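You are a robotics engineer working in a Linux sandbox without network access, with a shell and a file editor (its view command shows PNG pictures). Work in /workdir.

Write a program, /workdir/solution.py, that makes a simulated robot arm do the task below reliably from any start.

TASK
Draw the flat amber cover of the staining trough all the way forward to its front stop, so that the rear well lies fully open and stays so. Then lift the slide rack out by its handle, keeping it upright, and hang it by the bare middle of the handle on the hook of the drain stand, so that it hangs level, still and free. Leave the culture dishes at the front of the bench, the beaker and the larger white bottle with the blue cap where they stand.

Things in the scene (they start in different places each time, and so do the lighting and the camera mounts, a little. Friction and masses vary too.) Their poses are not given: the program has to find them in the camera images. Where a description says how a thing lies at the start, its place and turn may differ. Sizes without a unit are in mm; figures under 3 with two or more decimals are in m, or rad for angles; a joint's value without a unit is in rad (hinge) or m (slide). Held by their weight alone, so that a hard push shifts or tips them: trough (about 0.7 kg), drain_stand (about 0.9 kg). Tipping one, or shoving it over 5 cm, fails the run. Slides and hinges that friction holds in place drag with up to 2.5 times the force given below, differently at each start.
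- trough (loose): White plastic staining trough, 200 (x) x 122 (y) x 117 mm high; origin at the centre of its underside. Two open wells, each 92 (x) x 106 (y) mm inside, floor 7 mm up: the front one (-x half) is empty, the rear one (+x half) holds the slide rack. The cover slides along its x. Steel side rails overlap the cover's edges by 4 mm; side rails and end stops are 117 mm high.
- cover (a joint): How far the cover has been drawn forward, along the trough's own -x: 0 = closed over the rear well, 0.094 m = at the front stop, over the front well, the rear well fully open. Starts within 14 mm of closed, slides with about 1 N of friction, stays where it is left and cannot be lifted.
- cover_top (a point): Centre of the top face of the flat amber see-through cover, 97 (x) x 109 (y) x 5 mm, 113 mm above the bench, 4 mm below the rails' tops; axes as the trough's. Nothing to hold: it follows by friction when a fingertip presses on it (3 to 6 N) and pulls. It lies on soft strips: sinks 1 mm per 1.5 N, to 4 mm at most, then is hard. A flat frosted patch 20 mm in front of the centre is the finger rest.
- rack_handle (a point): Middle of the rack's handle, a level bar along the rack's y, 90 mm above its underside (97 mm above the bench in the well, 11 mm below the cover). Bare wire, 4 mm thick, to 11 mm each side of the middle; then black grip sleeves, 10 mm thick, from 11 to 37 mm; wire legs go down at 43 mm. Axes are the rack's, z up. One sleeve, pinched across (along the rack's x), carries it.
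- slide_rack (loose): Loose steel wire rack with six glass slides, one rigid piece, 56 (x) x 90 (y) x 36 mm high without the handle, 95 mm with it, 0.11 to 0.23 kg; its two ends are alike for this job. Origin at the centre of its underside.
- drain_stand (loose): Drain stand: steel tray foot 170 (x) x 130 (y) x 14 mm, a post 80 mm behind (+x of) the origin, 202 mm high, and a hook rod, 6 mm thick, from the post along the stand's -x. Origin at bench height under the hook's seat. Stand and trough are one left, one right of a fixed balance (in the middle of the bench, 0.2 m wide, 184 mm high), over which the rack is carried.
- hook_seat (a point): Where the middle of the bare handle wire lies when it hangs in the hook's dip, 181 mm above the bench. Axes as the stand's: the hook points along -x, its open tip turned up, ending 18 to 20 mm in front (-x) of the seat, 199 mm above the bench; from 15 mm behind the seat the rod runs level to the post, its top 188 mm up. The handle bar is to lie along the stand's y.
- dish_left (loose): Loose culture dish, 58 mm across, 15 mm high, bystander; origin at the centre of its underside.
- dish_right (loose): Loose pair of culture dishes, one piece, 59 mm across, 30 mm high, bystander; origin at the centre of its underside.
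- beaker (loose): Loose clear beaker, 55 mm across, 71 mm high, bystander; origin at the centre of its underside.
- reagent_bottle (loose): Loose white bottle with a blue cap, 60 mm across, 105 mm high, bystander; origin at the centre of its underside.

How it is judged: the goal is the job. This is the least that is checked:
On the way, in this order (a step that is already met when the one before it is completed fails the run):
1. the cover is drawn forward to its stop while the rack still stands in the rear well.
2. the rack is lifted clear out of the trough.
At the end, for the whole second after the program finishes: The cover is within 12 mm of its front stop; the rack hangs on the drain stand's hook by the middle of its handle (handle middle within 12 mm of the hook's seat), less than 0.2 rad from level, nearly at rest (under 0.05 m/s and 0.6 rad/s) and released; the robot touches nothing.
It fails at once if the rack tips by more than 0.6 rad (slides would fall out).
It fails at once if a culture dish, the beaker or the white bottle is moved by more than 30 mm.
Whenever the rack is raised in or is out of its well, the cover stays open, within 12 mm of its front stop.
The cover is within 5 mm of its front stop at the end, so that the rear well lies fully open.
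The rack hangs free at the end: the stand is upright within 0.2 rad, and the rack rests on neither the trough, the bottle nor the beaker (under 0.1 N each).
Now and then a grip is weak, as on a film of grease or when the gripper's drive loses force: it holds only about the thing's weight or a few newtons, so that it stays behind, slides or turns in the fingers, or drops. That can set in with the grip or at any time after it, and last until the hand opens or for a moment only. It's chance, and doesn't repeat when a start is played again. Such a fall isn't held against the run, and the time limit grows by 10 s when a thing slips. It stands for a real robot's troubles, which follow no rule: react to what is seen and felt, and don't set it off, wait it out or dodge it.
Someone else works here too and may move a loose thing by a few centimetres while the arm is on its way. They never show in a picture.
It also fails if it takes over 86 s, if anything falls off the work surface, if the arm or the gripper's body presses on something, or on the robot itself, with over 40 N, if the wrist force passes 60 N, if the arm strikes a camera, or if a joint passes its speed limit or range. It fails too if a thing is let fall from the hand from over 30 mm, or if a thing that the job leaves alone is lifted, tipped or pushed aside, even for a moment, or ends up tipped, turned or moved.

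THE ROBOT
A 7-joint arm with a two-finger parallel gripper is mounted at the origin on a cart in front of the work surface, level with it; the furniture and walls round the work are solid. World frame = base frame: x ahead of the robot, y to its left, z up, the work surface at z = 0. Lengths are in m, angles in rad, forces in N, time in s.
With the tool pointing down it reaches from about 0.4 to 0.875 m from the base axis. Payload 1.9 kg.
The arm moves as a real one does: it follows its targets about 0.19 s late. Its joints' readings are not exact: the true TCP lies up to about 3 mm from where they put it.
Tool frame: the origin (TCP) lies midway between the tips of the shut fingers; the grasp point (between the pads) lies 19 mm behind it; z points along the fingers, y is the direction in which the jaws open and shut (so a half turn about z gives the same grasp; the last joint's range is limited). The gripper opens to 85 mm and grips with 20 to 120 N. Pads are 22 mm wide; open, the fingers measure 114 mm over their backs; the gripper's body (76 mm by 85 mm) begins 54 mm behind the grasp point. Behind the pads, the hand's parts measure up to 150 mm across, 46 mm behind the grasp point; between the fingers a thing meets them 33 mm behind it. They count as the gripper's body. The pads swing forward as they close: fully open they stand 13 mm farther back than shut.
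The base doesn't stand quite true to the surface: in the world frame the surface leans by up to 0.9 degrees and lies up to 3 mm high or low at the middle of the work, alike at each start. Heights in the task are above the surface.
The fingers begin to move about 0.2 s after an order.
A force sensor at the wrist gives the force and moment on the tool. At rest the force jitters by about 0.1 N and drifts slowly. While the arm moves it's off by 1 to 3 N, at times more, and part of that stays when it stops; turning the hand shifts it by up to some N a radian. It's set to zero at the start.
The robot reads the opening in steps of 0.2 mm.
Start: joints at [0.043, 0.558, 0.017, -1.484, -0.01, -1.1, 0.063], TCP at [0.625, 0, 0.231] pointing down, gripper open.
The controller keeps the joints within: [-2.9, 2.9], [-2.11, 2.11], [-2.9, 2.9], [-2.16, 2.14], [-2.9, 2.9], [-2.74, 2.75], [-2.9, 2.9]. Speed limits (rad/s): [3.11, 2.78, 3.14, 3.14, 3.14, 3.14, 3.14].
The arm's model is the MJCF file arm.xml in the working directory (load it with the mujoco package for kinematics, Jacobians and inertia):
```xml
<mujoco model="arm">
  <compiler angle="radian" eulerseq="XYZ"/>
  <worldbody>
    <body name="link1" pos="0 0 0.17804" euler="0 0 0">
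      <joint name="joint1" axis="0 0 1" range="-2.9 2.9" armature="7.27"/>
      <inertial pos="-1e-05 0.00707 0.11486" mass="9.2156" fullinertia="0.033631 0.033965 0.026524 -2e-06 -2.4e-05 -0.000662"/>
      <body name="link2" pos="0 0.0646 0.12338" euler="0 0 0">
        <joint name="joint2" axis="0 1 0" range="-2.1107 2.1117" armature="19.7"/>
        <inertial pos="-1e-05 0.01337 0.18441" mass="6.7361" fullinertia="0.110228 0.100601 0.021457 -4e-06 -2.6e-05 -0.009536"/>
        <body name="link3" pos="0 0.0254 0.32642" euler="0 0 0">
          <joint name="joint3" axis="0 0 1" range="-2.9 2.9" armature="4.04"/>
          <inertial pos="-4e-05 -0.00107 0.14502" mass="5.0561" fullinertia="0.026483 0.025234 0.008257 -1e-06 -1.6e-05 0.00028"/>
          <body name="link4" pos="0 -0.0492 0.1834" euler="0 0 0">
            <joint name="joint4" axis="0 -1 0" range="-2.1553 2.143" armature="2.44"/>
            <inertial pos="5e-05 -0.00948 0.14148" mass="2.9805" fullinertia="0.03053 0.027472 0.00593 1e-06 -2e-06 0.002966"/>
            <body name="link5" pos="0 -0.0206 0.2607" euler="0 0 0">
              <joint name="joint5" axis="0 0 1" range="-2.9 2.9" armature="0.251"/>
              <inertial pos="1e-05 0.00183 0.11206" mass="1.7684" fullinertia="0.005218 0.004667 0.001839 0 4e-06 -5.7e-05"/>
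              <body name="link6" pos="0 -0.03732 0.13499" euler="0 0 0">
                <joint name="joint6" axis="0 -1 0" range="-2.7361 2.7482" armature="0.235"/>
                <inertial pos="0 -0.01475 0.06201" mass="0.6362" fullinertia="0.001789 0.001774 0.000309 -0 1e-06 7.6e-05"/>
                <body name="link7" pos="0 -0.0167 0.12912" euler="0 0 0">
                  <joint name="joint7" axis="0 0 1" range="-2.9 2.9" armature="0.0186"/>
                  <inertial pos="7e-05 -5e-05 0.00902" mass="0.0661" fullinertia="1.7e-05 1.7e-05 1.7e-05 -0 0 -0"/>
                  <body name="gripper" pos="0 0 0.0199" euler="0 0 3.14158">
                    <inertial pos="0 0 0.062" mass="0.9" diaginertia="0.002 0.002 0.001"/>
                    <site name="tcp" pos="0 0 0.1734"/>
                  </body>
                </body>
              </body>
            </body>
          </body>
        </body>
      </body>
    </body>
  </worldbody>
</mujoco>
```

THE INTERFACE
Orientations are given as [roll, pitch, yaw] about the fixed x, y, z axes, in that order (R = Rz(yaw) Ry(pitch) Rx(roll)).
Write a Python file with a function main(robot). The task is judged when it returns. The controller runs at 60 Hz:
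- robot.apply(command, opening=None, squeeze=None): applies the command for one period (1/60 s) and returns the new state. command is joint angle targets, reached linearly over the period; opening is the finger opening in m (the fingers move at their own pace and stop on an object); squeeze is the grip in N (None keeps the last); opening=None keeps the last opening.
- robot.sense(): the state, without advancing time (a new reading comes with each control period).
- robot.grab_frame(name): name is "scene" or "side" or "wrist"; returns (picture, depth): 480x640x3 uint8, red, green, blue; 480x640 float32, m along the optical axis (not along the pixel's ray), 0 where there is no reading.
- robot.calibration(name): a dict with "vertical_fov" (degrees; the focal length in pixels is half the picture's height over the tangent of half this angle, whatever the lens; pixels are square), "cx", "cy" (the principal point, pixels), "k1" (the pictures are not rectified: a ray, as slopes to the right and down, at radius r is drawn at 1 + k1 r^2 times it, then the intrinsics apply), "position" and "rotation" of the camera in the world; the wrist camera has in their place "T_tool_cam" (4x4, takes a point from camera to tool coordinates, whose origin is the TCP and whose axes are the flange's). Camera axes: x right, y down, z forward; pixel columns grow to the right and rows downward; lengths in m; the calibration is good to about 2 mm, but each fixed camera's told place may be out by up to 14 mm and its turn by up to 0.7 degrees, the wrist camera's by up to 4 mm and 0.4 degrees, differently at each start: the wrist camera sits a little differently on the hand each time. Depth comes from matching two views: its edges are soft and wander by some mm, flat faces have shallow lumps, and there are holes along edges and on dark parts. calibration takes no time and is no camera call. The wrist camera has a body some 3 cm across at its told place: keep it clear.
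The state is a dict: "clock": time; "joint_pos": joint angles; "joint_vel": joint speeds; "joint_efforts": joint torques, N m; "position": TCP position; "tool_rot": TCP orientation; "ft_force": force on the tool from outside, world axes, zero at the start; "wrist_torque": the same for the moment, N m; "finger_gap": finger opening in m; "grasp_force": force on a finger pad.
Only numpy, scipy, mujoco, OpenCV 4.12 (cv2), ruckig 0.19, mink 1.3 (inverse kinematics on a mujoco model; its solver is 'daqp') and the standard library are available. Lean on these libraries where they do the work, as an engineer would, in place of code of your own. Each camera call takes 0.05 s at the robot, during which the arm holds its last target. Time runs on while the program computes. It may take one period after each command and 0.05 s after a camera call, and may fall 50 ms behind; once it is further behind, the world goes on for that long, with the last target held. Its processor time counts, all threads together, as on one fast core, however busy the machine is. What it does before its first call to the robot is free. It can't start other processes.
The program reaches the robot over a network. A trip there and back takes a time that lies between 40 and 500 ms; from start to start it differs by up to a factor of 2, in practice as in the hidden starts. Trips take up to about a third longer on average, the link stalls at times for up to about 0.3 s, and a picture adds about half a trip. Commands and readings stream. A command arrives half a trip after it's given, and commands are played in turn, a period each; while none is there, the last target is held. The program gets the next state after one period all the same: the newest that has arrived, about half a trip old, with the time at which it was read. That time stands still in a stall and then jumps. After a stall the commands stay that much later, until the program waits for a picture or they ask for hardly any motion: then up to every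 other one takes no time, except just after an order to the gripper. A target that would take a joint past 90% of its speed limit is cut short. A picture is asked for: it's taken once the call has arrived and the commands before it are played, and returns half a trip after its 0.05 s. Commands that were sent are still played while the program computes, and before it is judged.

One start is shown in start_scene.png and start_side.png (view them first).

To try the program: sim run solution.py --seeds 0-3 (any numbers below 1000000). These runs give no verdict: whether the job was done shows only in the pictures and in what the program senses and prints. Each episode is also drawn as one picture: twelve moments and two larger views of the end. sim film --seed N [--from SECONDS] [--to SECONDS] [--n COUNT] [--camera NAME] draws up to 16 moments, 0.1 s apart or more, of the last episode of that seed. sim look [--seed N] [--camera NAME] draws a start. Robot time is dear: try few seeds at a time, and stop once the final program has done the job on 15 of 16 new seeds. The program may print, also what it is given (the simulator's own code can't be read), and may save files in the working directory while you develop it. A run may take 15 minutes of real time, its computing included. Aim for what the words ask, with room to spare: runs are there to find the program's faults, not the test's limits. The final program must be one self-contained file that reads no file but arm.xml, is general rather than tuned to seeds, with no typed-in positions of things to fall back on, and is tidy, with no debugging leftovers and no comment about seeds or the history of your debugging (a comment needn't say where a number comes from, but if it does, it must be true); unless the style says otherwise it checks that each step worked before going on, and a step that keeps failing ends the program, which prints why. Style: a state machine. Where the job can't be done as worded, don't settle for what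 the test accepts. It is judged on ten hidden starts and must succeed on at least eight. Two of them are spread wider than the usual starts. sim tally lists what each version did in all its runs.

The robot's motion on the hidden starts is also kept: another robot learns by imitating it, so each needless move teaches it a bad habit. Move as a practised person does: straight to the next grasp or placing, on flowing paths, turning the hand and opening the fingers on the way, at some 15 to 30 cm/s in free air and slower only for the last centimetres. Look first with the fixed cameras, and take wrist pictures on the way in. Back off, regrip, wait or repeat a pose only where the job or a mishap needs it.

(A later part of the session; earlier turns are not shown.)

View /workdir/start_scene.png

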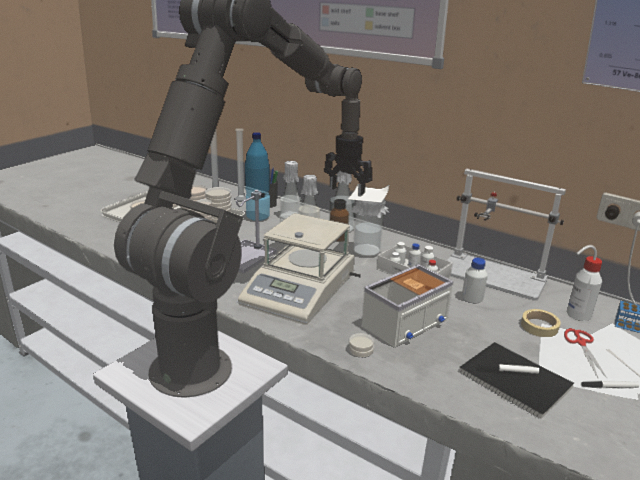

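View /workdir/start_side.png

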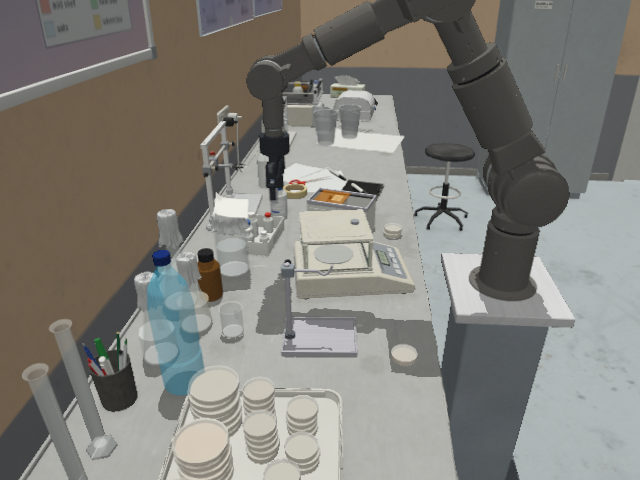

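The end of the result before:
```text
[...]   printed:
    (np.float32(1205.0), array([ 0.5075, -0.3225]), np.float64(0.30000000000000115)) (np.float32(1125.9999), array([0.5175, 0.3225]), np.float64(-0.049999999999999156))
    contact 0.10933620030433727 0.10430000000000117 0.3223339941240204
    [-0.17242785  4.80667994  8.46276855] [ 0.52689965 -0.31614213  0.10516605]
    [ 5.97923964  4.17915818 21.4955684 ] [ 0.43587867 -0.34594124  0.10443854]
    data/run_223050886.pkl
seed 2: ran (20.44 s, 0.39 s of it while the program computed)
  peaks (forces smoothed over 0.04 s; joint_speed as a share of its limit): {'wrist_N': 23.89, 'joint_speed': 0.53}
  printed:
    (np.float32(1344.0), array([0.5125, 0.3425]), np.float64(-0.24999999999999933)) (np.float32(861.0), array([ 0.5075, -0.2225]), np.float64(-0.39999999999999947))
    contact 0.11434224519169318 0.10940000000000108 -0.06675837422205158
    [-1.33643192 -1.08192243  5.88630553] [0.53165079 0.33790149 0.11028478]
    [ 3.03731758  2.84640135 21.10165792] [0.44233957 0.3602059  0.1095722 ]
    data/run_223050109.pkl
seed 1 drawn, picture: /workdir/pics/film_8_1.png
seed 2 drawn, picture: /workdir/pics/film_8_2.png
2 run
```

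```bash
cd /workdir; python -c "import matplotlib" ; cat > dev/show.py <<'E'
import sys,pickle,cv2,numpy as np
d=pickle.load(open(sys.argv[1],'rb'));r=[]
for n,(rgb,dep),a,b,i in d['frames']:
    if n!='wrist':continue
    h=cv2.applyColorMap(np.clip((dep-.08)/.4*255,0,255).astype(np.uint8),cv2.COLORMAP_TURBO);h[dep==0]=0
    r.append(np.vstack([rgb[...,::-1],h]));print(a['clock'],b['clock'],b['position'],b['tool_rot'],b['finger_gap'])
while len(r)%3:r.append(r[0]*0)
cv2.imwrite('pics/a.png',np.vstack([np.hstack(r[i:i+3]) for i in range(0,len(r),3)]))
E
python dev/show.py data/run_223050886.pkl; cp pics/a.png pics/b.png;  python dev/show.py data/run_223050109.pkl
cat > dev/tr.py <<'E'
import sys,pickle,numpy as np,mujoco
np.set_printoptions(precision=4,suppress=True,linewidth=200)
d=pickle.load(open(sys.argv[1],'rb'));m=mujoco.MjModel.from_xml_path('arm.xml');D=mujoco.MjData(m)
for q,o,sq,s in d['log'][::int(sys.argv[4])]:
    if float(sys.argv[2])<s['clock']<float(sys.argv[3]):
        D.qpos[:]=q;mujoco.mj_kinematics(m,D)
        print('%.2f'%s['clock'],(D.site_xpos[0]*1e3).round(1),(s['position']*1e3).round(1),s['ft_force'].round(2),s['wrist_torque'].round(3),round(s['finger_gap']*1e3,1),round(s['grasp_force'],1))
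E
python dev/tr.py data/run_223050109.pkl 0 21 6
```

View /workdir/pics/a.png

View /workdir/pics/b.png

```text
2.7917 2.9167 [ 0.5267484  -0.31603414  0.23490562] [3.14150496e+00 3.34074426e-06 1.87167714e+00] 0.0
4.1833 4.3083 [ 0.52671485 -0.31643445  0.17030868] [ 3.14037811e+00 -4.19245612e-04  1.86961857e+00] 0.0
13.4583 13.5833 [ 0.56082865 -0.33231396  0.1602398 ] [-3.14128035e+00  7.57914583e-04  1.87225063e+00] 0.034933
18.1833 18.3083 [0.45628038 0.30020667 0.2900817 ] [-3.14129079e+00 -7.23814885e-04  1.51945577e+00] 0.010036
19.575 19.7 [0.45624617 0.30084091 0.22533308] [ 3.14135425e+00 -6.92825312e-04  1.52065665e+00] 0.010036
2.9167 3.0333 [0.53198503 0.33692681 0.234929  ] [-3.14147820e+00 -6.58069545e-05 -1.82160478e+00] 0.0
4.3 4.4167 [0.5315003  0.33819182 0.17024595] [ 3.14074142e+00  1.38151673e-03 -1.82154159e+00] 0.0
13.2333 13.3417 [0.56472087 0.35577005 0.16018242] [ 3.14130658e+00  7.01262564e-04 -1.81921534e+00] 0.034933
17.5417 17.6583 [ 0.46215107 -0.1755958   0.28997057] [-3.14092273e+00  1.49077949e-03 -1.97152204e+00] 0.010036
18.925 19.0417 [ 0.46206933 -0.17627283  0.22537082] [-3.14088002e+00  1.42647416e-04 -1.97093515e+00] 0.010036
0.53 [624.7   0.1 230.4] [624.7   0.1 230.4] [ 0.08 -0.03  0.04] [ 0.003 -0.004 -0.001] 85.3 0.0
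0.63 [624.3   1.4 230.4] [624.7   0.1 230.4] [0.01 0.08 0.  ] [-0.002 -0.005  0.001] 85.3 0.0
0.73 [622.5   7.9 230.5] [624.7   0.1 230.4] [ 0.01 -0.08 -0.05] [-0.005  0.     0.001] 85.3 0.0
0.83 [618.9  21.2 230.7] [624.7   0.8 230.4] [-0.41 -1.09  0.22] [-0.038  0.026 -0.002] 76.6 0.0
0.93 [613.4  41.  231. ] [624.5   7.1 229.9] [-0.06 -1.48 -0.22] [-0.04  -0.025  0.004] 62.7 0.0
1.03 [606.9  64.7 231.3] [621.1  18.9 229.4] [ 0.38 -0.93  0.5 ] [-0.036 -0.004  0.008] 47.9 0.0
1.13 [600.3  88.8 231.6] [616.5  36.3 229.8] [ 0.29 -2.02  1.34] [-0.024 -0.009  0.   ] 32.2 0.0
1.23 [593.6 112.9 231.9] [610.8  58.3 230.5] [-0.93 -1.68  0.36] [-0.007 -0.01  -0.011] 16.2 0.0
1.33 [587.  137.  232.3] [604.5  82.1 231.1] [ 0.27 -1.75 -2.19] [ 0.004  0.002 -0.001] 1.2 0.0
1.43 [580.4 161.1 232.6] [598.  106.2 231.5] [ 0.39 -0.98 -1.95] [0.009 0.001 0.004] 0.0 0.0
1.53 [573.8 185.2 232.9] [591.5 130.2 231.9] [ 0.52  0.42 -2.4 ] [0.012 0.006 0.003] 0.0 0.0
1.63 [567.1 209.3 233.3] [584.9 154.3 232.2] [ 0.36 -0.89 -1.  ] [ 0.011 -0.004  0.005] 0.0 0.0
1.73 [560.5 233.4 233.6] [578.1 178.3 232.3] [-0.27 -1.04 -0.67] [-0.004 -0.008 -0.005] 0.0 0.0
1.83 [553.9 257.5 233.9] [570.3 201.9 232.3] [ 1.02 -0.39 -0.93] [ 0.011 -0.012 -0.   ] 0.0 0.0
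1.93 [547.3 281.6 234.2] [561.9 225.1 232.6] [-3.18 -0.74 -0.51] [-0.002  0.016  0.007] 0.0 0.0
2.03 [541.  304.5 234.5] [555.3 249.1 233.9] [-0.72  0.44 -0.1 ] [ 0.009 -0.01   0.004] 0.0 0.0
2.13 [536.1 322.  234.8] [548.9 272.9 234.3] [-0.57  0.54 -0.6 ] [0.014 0.001 0.008] 0.0 0.0
2.23 [533.2 332.9 234.9] [542.8 295.  234.3] [-1.34  1.07 -0.66] [0.032 0.001 0.002] 0.0 0.0
2.33 [532.  337.1 235. ] [537.9 312.5 234.4] [-0.23  0.79 -0.75] [0.051 0.01  0.002] 0.0 0.0
2.43 [531.9 337.6 235. ] [534.7 323.8 234.4] [-1.6   0.33  0.05] [0.047 0.009 0.012] 0.0 0.0
2.53 [531.9 337.6 235. ] [533.2 329.1 234.5] [-0.78  0.18 -0.03] [ 0.027 -0.007  0.001] 0.0 0.0
2.63 [531.9 337.6 235. ] [532.5 332.1 234.9] [-0.62 -0.91  0.12] [0.013 0.005 0.015] 0.0 0.0
2.73 [531.9 337.6 235. ] [532.3 334.5 235.2] [-0.09 -0.14 -0.2 ] [ 0.016 -0.002  0.006] 0.0 0.0
2.83 [531.9 337.6 235. ] [532.2 335.7 235.1] [-0.82 -0.11 -0.15] [ 0.009 -0.001  0.006] 0.0 0.0
3.05 [531.9 337.6 235. ] [532.  337.  234.9] [-0.6  -0.63 -0.06] [ 0.01  -0.01   0.015] 0.0 0.0
3.15 [531.9 337.6 233.7] [531.9 337.3 235. ] [-0.32 -0.49 -0.05] [ 0.011 -0.002  0.006] 0.0 0.0
3.25 [531.9 337.6 226.9] [531.9 337.4 234.9] [-0.58 -0.63  0.05] [ 0.007 -0.002  0.015] 0.0 0.0
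3.35 [531.9 337.6 213.5] [531.8 337.4 234. ] [-0.65 -1.22  0.64] [-0.02   0.039  0.009] 0.0 0.0
3.45 [531.9 337.6 196.8] [535.1 340.  230.3] [-0.5   0.57  1.36] [ 0.022 -0.041  0.01 ] 0.0 0.0
3.55 [531.9 337.6 181.7] [534.8 340.  217.7] [0.04 0.21 0.51] [ 0.    -0.002  0.008] 0.0 0.0
3.65 [531.9 337.6 172.7] [533.3 339.1 200.9] [-0.63 -1.43 -0.26] [-0.013  0.     0.005] 0.0 0.0
3.75 [531.9 337.6 170.1] [532.6 338.8 185.9] [-1.13  0.03  0.32] [ 0.006 -0.005  0.013] 0.0 0.0
3.85 [531.9 337.6 170. ] [531.7 338.3 175.6] [-1.14 -0.17  0.65] [ 0.    -0.001  0.008] 0.0 0.0
3.95 [531.9 337.6 170. ] [531.5 338.2 171.5] [-0.43 -0.13  0.05] [-0.005  0.004  0.007] 0.0 0.0
4.05 [531.9 337.6 170. ] [531.6 338.3 170.7] [-0.2  -0.6  -0.07] [ 0.008 -0.003  0.011] 0.0 0.0
4.15 [531.9 337.6 170. ] [531.6 338.3 170.5] [-0.63 -0.4   0.25] [-0.004 -0.002  0.01 ] 0.0 0.0
4.25 [531.9 337.6 170. ] [531.6 338.3 170.3] [-0.57 -0.41  0.2 ] [0.001 0.001 0.009] 0.0 0.0
4.47 [531.9 337.6 169.4] [531.8 337.8 170.3] [-0.41 -0.13  0.46] [-0.009 -0.014  0.004] 0.0 0.0
4.57 [531.9 337.6 167.6] [531.8 337.8 170.3] [-0.33 -0.06  0.38] [ 0.005 -0.002 -0.001] 0.0 0.0
4.67 [531.9 337.6 165.8] [531.9 337.9 169.8] [-0.24 -0.15  0.7 ] [0.008 0.003 0.007] 0.0 0.0
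4.77 [531.9 337.6 164. ] [531.8 337.9 168.1] [-0.15 -0.02  0.15] [-0.001 -0.004  0.009] 0.0 0.0
4.87 [531.9 337.6 162.2] [531.7 337.8 166.1] [-0.37 -0.29  0.08] [ 0.002 -0.003  0.006] 0.0 0.0
4.97 [531.9 337.6 160.4] [531.7 337.8 164.2] [-0.92 -0.57  0.03] [ 0.002 -0.002  0.009] 0.0 0.0
5.07 [531.9 337.6 158.6] [531.7 337.8 162.4] [-0.76 -0.35 -0.3 ] [ 0.003 -0.002  0.007] 0.0 0.0
5.17 [531.9 337.6 156.8] [531.7 337.8 160.7] [-0.77 -0.58 -0.16] [0.002 0.002 0.004] 0.0 0.0
5.27 [531.9 337.6 155. ] [531.7 337.8 158.9] [-0.57 -0.4   0.18] [ 0.002 -0.008  0.012] 0.0 0.0
5.37 [531.9 337.6 153.2] [531.7 337.8 157.1] [-1.04  0.04 -0.08] [ 0.005 -0.009  0.017] 0.0 0.0
5.47 [531.9 337.6 151.4] [531.8 337.6 155.3] [-0.88 -0.47  0.13] [-0.003 -0.009  0.012] 0.0 0.0
5.57 [531.9 337.6 149.6] [531.9 337.6 153.6] [-1.13  0.06  0.29] [0.003 0.002 0.005] 0.0 0.0
5.67 [531.9 337.6 147.8] [531.9 337.6 151.8] [-0.61 -0.48 -0.23] [ 0.001 -0.004  0.014] 0.0 0.0
5.77 [531.9 337.6 146. ] [531.9 337.6 150. ] [-0.61 -0.81  0.61] [ 0.01  -0.004  0.008] 0.0 0.0
5.87 [531.9 337.6 144.2] [531.9 337.6 148.2] [-0.91 -1.07  0.28] [0.008 0.    0.012] 0.0 0.0
5.97 [531.9 337.6 142.4] [531.9 337.6 146.4] [-1.14  0.01  0.19] [ 0.009 -0.004  0.008] 0.0 0.0
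6.07 [531.9 337.6 140.6] [531.9 337.6 144.6] [-1.11 -0.14  0.42] [ 0.001 -0.003  0.006] 0.0 0.0
6.17 [531.9 337.6 138.8] [531.9 337.6 142.8] [-0.65 -0.24  0.25] [ 0.003 -0.002  0.013] 0.0 0.0
6.27 [531.9 337.6 137. ] [531.8 337.7 141. ] [-0.36 -1.07  0.06] [0.003 0.    0.011] 0.0 0.0
6.37 [531.9 337.6 135.2] [531.8 337.7 139.1] [-0.54  0.01 -0.07] [ 0.008 -0.009  0.015] 0.0 0.0
6.47 [531.9 337.6 133.4] [531.8 337.7 137.3] [-0.7  -0.03  0.14] [ 0.01  -0.004  0.006] 0.0 0.0
6.57 [531.9 337.6 131.6] [531.8 337.7 135.6] [-0.51 -0.37 -0.2 ] [ 0.005 -0.008  0.004] 0.0 0.0
6.67 [531.9 337.6 129.8] [531.8 337.7 133.7] [-1.13 -0.55 -0.33] [ 0.004 -0.006  0.011] 0.0 0.0
6.77 [531.9 337.6 128. ] [531.8 337.7 131.9] [ 0.1  -0.08 -0.25] [ 0.003 -0.004  0.002] 0.0 0.0
6.87 [531.9 337.6 126.2] [531.8 337.7 130.1] [-0.32 -0.23  0.53] [ 0.007 -0.003  0.005] 0.0 0.0
6.97 [531.9 337.6 124.4] [531.7 337.8 128.3] [-0.62 -0.31  0.1 ] [ 0.006 -0.003  0.006] 0.0 0.0
7.07 [531.9 337.6 122.6] [531.7 337.8 126.5] [-0.84 -0.3   0.13] [ 0.005 -0.005  0.008] 0.0 0.0
7.17 [531.9 337.6 120.8] [531.7 337.8 124.7] [-0.47 -0.21  0.27] [0.002 0.    0.009] 0.0 0.0
7.27 [531.9 337.6 119. ] [531.7 337.8 122.9] [-1.06 -0.56  0.67] [ 0.002 -0.007  0.009] 0.0 0.0
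7.37 [531.9 337.6 117.2] [531.7 337.8 121.1] [-1.1   0.1   0.16] [-0.001 -0.002  0.002] 0.0 0.0
7.47 [531.9 337.6 115.4] [531.7 337.8 119.3] [-0.67 -0.24  0.03] [ 0.003 -0.006 -0.   ] 0.0 0.0
7.57 [531.9 337.6 113.6] [531.7 337.8 117.5] [-0.83 -0.29  0.32] [ 0.001 -0.01   0.009] 0.0 0.0
7.67 [531.9 337.6 111.8] [531.6 337.8 115.7] [-0.52 -0.31 -0.02] [-0.01  -0.005  0.009] 0.0 0.0
7.77 [531.9 337.6 110. ] [531.6 337.9 113.9] [-1.22 -0.22  0.43] [0.001 0.005 0.004] 0.0 0.3
7.87 [531.9 337.6 109.6] [531.7 337.9 112.2] [-1.77 -0.75  3.01] [-0.06   0.094  0.011] 0.0 1.5
7.97 [531.9 337.6 111.1] [531.7 337.9 110.7] [-1.46 -1.25  5.27] [-0.09   0.13   0.016] 0.0 2.6
8.07 [531.9 337.6 111.3] [531.7 337.9 110.3] [-1.37 -0.88  6.01] [-0.087  0.129  0.012] 0.0 2.9
8.17 [531.9 337.6 111.3] [531.7 337.9 110.3] [-1.21 -1.07  5.88] [-0.087  0.115  0.011] 0.0 2.9
8.27 [531.9 337.6 111.3] [531.7 337.9 110.3] [-1.34 -0.9   5.89] [-0.084  0.123  0.017] 0.0 2.9
8.37 [531.9 337.6 111.3] [531.7 337.9 110.3] [-1.31 -0.93  5.9 ] [-0.084  0.119  0.017] 0.0 2.9
8.47 [531.9 337.6 111.3] [531.7 337.9 110.3] [-1.21 -0.97  5.93] [-0.087  0.128  0.01 ] 0.0 2.9
8.57 [531.9 337.6 111.3] [531.7 337.9 110.3] [-1.21 -1.05  5.89] [-0.085  0.123  0.016] 0.0 2.9
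8.67 [531.8 337.6 111.3] [531.7 337.9 110.3] [-1.28 -1.09  5.93] [-0.089  0.121  0.012] 0.0 2.9
8.77 [530.  338.  111.3] [531.7 337.9 110.3] [-1.35 -1.07  5.8 ] [-0.09   0.121  0.008] 0.0 2.9
8.87 [524.7 339.4 111.3] [531.7 337.9 110.3] [-1.22 -0.98  5.97] [-0.087  0.125  0.01 ] 0.0 2.9
8.97 [518.9 340.9 111.3] [531.4 337.8 109.6] [ 3.02  3.93 16.2 ] [ 0.846 -0.723  0.035] 0.0 8.2
9.07 [513.1 342.4 111.3] [529.8 338.2 109.4] [ 4.17  5.93 23.16] [ 1.287 -0.879  0.052] 0.0 11.6
9.17 [507.2 343.8 111.3] [524.9 339.3 109.5] [ 3.95  4.6  19.69] [ 1.178 -0.848  0.061] 0.0 10.1
9.27 [501.4 345.3 111.3] [519.  340.6 109.5] [ 3.88  5.34 19.31] [ 1.146 -0.83   0.046] 0.0 10.0
9.37 [495.6 346.8 111.3] [513.2 342.1 109.5] [ 3.63  5.76 20.31] [ 1.102 -0.822  0.045] 0.0 10.0
9.47 [489.8 348.3 111.3] [507.4 343.6 109.5] [ 3.93  5.16 20.12] [ 1.05  -0.813  0.05 ] 0.0 10.1
9.57 [484.  349.8 111.3] [501.5 345.1 109.5] [ 4.07  4.56 20.07] [ 1.021 -0.806  0.053] 0.0 10.1
9.67 [478.2 351.3 111.3] [495.7 346.5 109.5] [ 3.83  5.04 20.51] [ 0.979 -0.792  0.047] 0.0 10.1
9.77 [472.4 352.7 111.3] [489.9 348.  109.5] [ 3.35  4.19 19.94] [ 0.955 -0.785  0.048] 0.0 10.2
9.87 [466.5 354.2 111.3] [484.1 349.5 109.5] [ 3.17  4.54 20.07] [ 0.911 -0.785  0.056] 0.0 10.2
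9.97 [460.7 355.7 111.3] [478.2 351.  109.5] [ 3.11  3.52 21.27] [ 0.882 -0.771  0.045] 0.0 10.3
10.07 [454.9 357.2 111.3] [472.4 352.5 109.6] [ 3.08  3.76 21.52] [ 0.852 -0.762  0.045] 0.0 10.3
10.17 [449.1 358.7 111.3] [466.6 354.  109.6] [ 3.42  3.52 20.89] [ 0.817 -0.759  0.049] 0.0 10.3
10.27 [443.3 360.2 111.3] [460.7 355.5 109.6] [ 3.3   2.98 20.83] [ 0.781 -0.745  0.047] 0.0 10.4
10.37 [438.8 361.3 111.3] [454.9 357.  109.6] [ 2.94  2.99 20.95] [ 0.754 -0.743  0.055] 0.0 10.4
10.47 [437.9 361.6 111.3] [449.2 358.4 109.6] [ 2.46  3.62 20.25] [ 0.747 -0.726  0.052] 0.0 10.2
10.57 [437.9 361.6 111.3] [445.  359.5 109.7] [ 2.73  4.03 18.27] [ 0.852 -0.712  0.049] 0.0 9.3
10.67 [437.9 361.6 111.3] [443.1 360.  109.7] [ 3.3   4.66 18.35] [ 0.921 -0.723  0.039] 0.0 9.3
10.77 [437.9 361.6 111.3] [442.6 360.1 109.6] [ 3.38  4.58 19.71] [ 0.943 -0.742  0.05 ] 0.0 9.9
10.87 [437.9 361.6 111.3] [442.5 360.1 109.6] [ 3.44  4.37 20.11] [ 0.936 -0.758  0.044] 0.0 10.1
10.97 [437.9 361.6 111.3] [442.4 360.2 109.6] [ 2.89  2.87 21.36] [ 0.62  -0.658  0.042] 0.0 10.7
11.07 [437.9 361.6 111.3] [442.3 360.2 109.6] [ 2.9   2.84 21.1 ] [ 0.674 -0.659  0.04 ] 0.0 10.6
11.17 [437.9 361.6 111.8] [442.3 360.2 109.6] [ 2.98  2.93 21.11] [ 0.675 -0.667  0.045] 0.0 10.6
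11.27 [437.9 361.6 116.4] [442.3 360.2 109.6] [ 3.12  2.84 21.08] [ 0.681 -0.666  0.038] 0.0 10.6
11.37 [437.9 361.6 126.8] [442.4 360.2 109.9] [ 2.23  1.18 11.29] [ 0.403 -0.543  0.044] 0.0 5.8
11.47 [437.9 361.6 138.8] [441.1 359.  112.4] [1.58 0.92 1.95] [ 0.276 -0.354  0.014] -0.0 1.2
11.57 [437.9 361.6 147.3] [437.1 355.6 119.4] [-0.5  -0.46 -0.8 ] [-0.    -0.011 -0.002] 0.0 0.0
11.67 [437.9 361.6 149.9] [435.7 355.8 131.2] [-0.73 -0.18 -0.93] [-0.002  0.003  0.018] 0.0 0.0
11.77 [438.  361.5 150. ] [437.5 358.9 142.9] [-0.41  0.31  1.47] [ 0.021 -0.009  0.009] 0.0 0.0
11.87 [440.7 361.4 150.2] [438.  360.5 148.2] [-0.35 -0.52  0.44] [ 0.007 -0.004  0.012] 0.0 0.0
11.97 [449.8 360.9 150.9] [438.2 360.9 149.4] [-0.66 -0.26  0.3 ] [-0.015  0.009  0.004] 0.6 0.0
12.07 [465.8 360.1 152.2] [440.3 362.7 151.7] [-0.97  0.   -0.27] [0.021 0.055 0.006] 14.5 0.0
12.17 [488.1 358.9 153.9] [448.4 364.  154.5] [-0.83  0.81 -1.11] [0.021 0.052 0.011] 29.5 0.0
12.27 [512.9 357.6 155.9] [463.4 363.1 155.2] [-0.28 -1.61  0.21] [0.003 0.029 0.017] 34.9 0.0
12.37 [535.6 356.4 157.7] [483.4 362.  156. ] [-1.68  0.74 -0.38] [0.005 0.02  0.007] 34.9 0.0
12.47 [552.2 355.5 159. ] [506.4 360.8 157.4] [-0.97 -1.8  -0.02] [-0.002 -0.015  0.01 ] 34.9 0.0
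12.57 [561.9 355.  159.7] [528.3 359.4 158.6] [ 0.21 -0.26 -0.65] [ 0.005 -0.04   0.014] 34.9 0.0
12.67 [565.  354.9 160. ] [545.5 358.4 159.2] [ 0.18 -0.69  0.64] [-0.001 -0.043  0.01 ] 34.9 0.0
12.77 [565.2 354.8 160. ] [556.4 357.9 159.6] [ 0.24 -0.06  0.38] [ 0.008 -0.047  0.003] 34.9 0.0
12.87 [565.2 354.8 160. ] [561.4 357.5 159.8] [-0.73  0.39  0.55] [ 0.003 -0.03   0.016] 34.9 0.0
12.97 [565.2 354.8 160. ] [563.2 357.4 160.3] [-0.52 -0.54  0.1 ] [ 0.004 -0.014  0.003] 34.9 0.0
13.07 [565.2 354.8 160. ] [563.9 357.2 160.7] [-0.55 -0.27 -0.22] [ 0.001 -0.005  0.007] 34.9 0.0
13.17 [565.2 354.8 160. ] [564.2 357.  160.6] [-0.21 -0.83  0.27] [-0.03  -0.042  0.008] 34.9 0.0
13.38 [565.2 354.8 160. ] [564.9 355.5 160.2] [-0.45 -0.46 -0.2 ] [ 0.004 -0.009  0.012] 34.9 0.0
13.47 [565.2 354.8 162. ] [565.  355.2 160.1] [-0.69 -0.49 -0.05] [ 0.002 -0.007  0.009] 34.9 0.0
13.57 [565.2 354.8 169.9] [565.1 355.1 160.2] [-0.84 -0.43 -0.24] [ 0.007 -0.011  0.008] 34.9 0.0
13.68 [565.2 354.8 184.8] [564.6 354.6 161. ] [-0.24 -0.4  -0.4 ] [ 0.004 -0.006  0.012] 23.0 0.0
13.78 [565.2 354.8 206.4] [564.  353.9 165.4] [-0.3  -0.3  -1.02] [ 0.    -0.005  0.008] 10.2 0.0
13.88 [565.2 354.8 231.2] [564.3 353.8 179.7] [-0.97 -0.34 -1.73] [ 0.001 -0.017  0.007] 10.0 0.0
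13.97 [565.2 354.8 255. ] [565.1 354.  201.1] [-0.72  0.16  0.6 ] [ 0.005 -0.015  0.01 ] 10.0 0.0
14.07 [565.2 354.8 273.4] [565.4 354.3 224.9] [ 0.29 -0.56  0.43] [ 0.009 -0.007  0.004] 10.0 0.0
14.18 [565.2 354.8 284.9] [565.6 354.5 248. ] [ 0.01 -0.33  0.83] [ 0.002 -0.005  0.007] 10.0 0.0
14.28 [565.2 354.8 289.5] [565.9 354.6 267. ] [-1.21 -0.14  0.07] [ 0.005 -0.01   0.011] 10.0 0.0
14.38 [565.2 354.8 290. ] [565.9 354.7 279.8] [ 0.21 -0.93  0.03] [0.007 0.003 0.016] 10.0 0.0
14.47 [565. 354. 290.] [565.8 354.6 286.1] [-0.78 -0.55  0.33] [ 0.    -0.007  0.006] 10.0 0.0
14.57 [564.  348.5 290. ] [565.5 354.5 288.1] [-0.88  0.02  0.24] [ 0.004 -0.005 -0.   ] 10.0 0.0
14.68 [561.6 336.1 290. ] [565.3 354.4 289.2] [-0.65  0.6  -0.2 ] [0.029 0.007 0.008] 10.0 0.0
14.78 [557.8 316.9 290. ] [565.4 350.7 292.1] [-1.22  1.08  0.91] [ 0.044 -0.003  0.005] 10.0 0.0
14.88 [553.2 293.1 290. ] [562.9 338.3 291.5] [-0.61  0.14 -0.52] [ 0.032 -0.009  0.005] 10.0 0.0
14.97 [548.4 268.6 290. ] [559.3 320.1 291.5] [-2.32 -0.49  0.16] [ 0.029 -0.012  0.007] 10.0 0.0
15.07 [543.7 244.1 290. ] [555.5 298.2 292.2] [-0.53 -0.65  0.39] [ 0.024 -0.008  0.005] 10.0 0.0
15.18 [538.9 219.5 290. ] [551.2 274.2 292.8] [-1.74  1.03  0.01] [ 0.009 -0.001  0.012] 10.0 0.0
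15.28 [534.1 195.  290. ] [546.6 249.8 293. ] [-2.22  0.12  0.27] [ 0.008 -0.004  0.012] 10.0 0.0
15.38 [529.3 170.4 290. ] [541.9 225.3 293.1] [-1.56  1.31  1.14] [ 0.004  0.005 -0.004] 10.0 0.0
15.47 [524.6 145.9 290. ] [537.1 200.7 293.1] [-1.91 -1.28  1.32] [-0.001  0.004  0.007] 10.0 0.0
15.57 [519.8 121.4 290. ] [532.4 176.1 293.1] [-1.26  0.1   0.91] [-0.003 -0.016  0.007] 10.0 0.0
15.68 [515.   96.8 290. ] [527.6 151.5 293.1] [ 0.19  1.05 -0.25] [ 0.008 -0.001  0.009] 10.0 0.0
15.78 [510.3  72.3 290. ] [522.8 126.9 293. ] [-0.34  0.33  0.91] [ 0.003 -0.012  0.014] 10.0 0.0
15.88 [505.5  47.7 290. ] [518.  102.3 293. ] [-0.77  0.18  0.73] [-0.001  0.    -0.   ] 10.0 0.0
15.97 [500.7  23.2 290. ] [513.3  77.8 293. ] [ 0.75 -0.75 -0.04] [-0.002 -0.001  0.011] 10.0 0.0
16.07 [495.9  -1.3 290. ] [508.5  53.2 293. ] [-0.83  0.13 -0.24] [ 0.001 -0.004  0.01 ] 10.0 0.0
16.18 [491.2 -25.9 290. ] [503.7  28.6 293. ] [-1.66 -0.47 -0.64] [0.006 0.01  0.   ] 10.0 0.0
16.27 [486.4 -50.4 290. ] [498.9   4.  293. ] [-0.66 -0.59  0.19] [ 0.002 -0.006  0.006] 10.0 0.0
16.38 [481.6 -75.  290. ] [494.1 -20.6 293. ] [-0.39 -0.77  0.89] [ 0.002 -0.007  0.007] 10.0 0.0
16.48 [476.9 -99.5 290. ] [489.3 -45.2 293. ] [-0.71 -1.17 -1.05] [ 0.004 -0.001  0.007] 10.0 0.0
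16.57 [ 472.1 -124.   290. ] [484.5 -69.8 293. ] [-0.61 -1.5  -0.53] [ 0.003 -0.009  0.003] 10.0 0.0
16.68 [ 467.7 -146.5  290. ] [479.6 -94.4 293. ] [-1.81 -0.07 -0.56] [ 0.003 -0.007  0.005] 10.0 0.0
16.77 [ 464.5 -163.   290. ] [ 474.2 -118.7  293. ] [-2.11 -0.99 -0.34] [-0.014 -0.004  0.001] 10.0 0.0
16.88 [ 462.6 -172.7  290. ] [ 468.2 -140.8  293. ] [-1.37 -1.77  0.98] [-0.026  0.002  0.001] 10.0 0.0
16.98 [ 462.  -175.9  290. ] [ 462.6 -158.   292.7] [-0.47 -1.04 -0.28] [-0.046  0.005  0.004] 10.0 0.0
17.07 [ 462.  -176.1  290. ] [ 459.5 -169.3  291.8] [-0.23 -0.02  0.38] [-0.036  0.014  0.003] 10.0 0.0
17.18 [ 462.  -176.1  290. ] [ 459.6 -175.   291.2] [-1.57 -1.02 -0.15] [-0.023 -0.009  0.015] 10.0 0.0
17.27 [ 462.  -176.1  290. ] [ 460.1 -176.7  290.4] [-0.69 -0.28 -0.05] [-0.011 -0.007  0.008] 10.0 0.0
17.38 [ 462.  -176.1  290. ] [ 461.2 -176.   290.1] [-0.88  0.47  0.06] [ 0.003 -0.006  0.013] 10.0 0.0
17.48 [ 462.  -176.1  290. ] [ 461.8 -175.6  290. ] [-0.69 -0.41 -0.57] [ 0.003 -0.016  0.011] 10.0 0.0
17.69 [ 462.  -176.1  290. ] [ 462.2 -175.6  290. ] [-0.74 -0.34 -0.26] [ 0.002 -0.008  0.011] 10.0 0.0
17.79 [ 462.  -176.1  288. ] [ 462.2 -175.7  289.9] [-0.79 -0.33 -0.19] [-0.003 -0.009  0.003] 10.0 0.0
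17.89 [ 462.  -176.1  280.1] [ 462.2 -175.7  289.8] [-0.83 -0.23 -0.26] [ 0.003 -0.009  0.005] 10.0 0.0
17.99 [ 462.  -176.1  265.8] [ 462.7 -175.8  288.9] [-1.69 -0.33  0.4 ] [0.013 0.047 0.007] 10.0 0.0
18.09 [ 462.  -176.1  249. ] [ 466.6 -177.   283.7] [ 0.15 -0.28  1.11] [-0.008 -0.041  0.004] 10.0 0.0
18.19 [ 462.  -176.1  234.8] [ 465.3 -176.5  269.7] [ 0.17 -0.97  0.4 ] [0.008 0.018 0.012] 10.0 0.0
18.29 [ 462.  -176.1  226.9] [ 464.9 -176.3  254. ] [-0.37  0.4   0.23] [-0.002 -0.002  0.013] 10.0 0.0
18.39 [ 462.  -176.1  225. ] [ 464.5 -176.1  240.1] [-0.5  -1.55 -0.85] [ 0.007 -0.003  0.007] 10.0 0.0
18.49 [ 462.  -176.1  225. ] [ 463.5 -175.8  230.7] [-0.33  0.29 -1.15] [-0.003 -0.006  0.006] 10.0 0.0
18.59 [ 462.  -176.1  225. ] [ 462.7 -176.2  226.9] [-0.9  -0.03 -0.7 ] [-0.004 -0.002  0.006] 10.0 0.0
18.69 [ 462.  -176.1  225. ] [ 462.6 -176.2  226. ] [-0.43 -0.47  0.3 ] [ 0.001 -0.002  0.011] 10.0 0.0
18.79 [ 462.  -176.1  225. ] [ 462.4 -176.3  225.7] [-0.67  0.03  0.14] [ 0.001 -0.003  0.009] 10.0 0.0
18.89 [ 462.  -176.1  225. ] [ 462.2 -176.3  225.5] [-0.67 -0.01  0.03] [ 0.003 -0.002  0.009] 10.0 0.0
Traceback (most recent call last):
  File "<string>", line 1, in <module>
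    import matplotlib
ModuleNotFoundError: No module named 'matplotlib'
```

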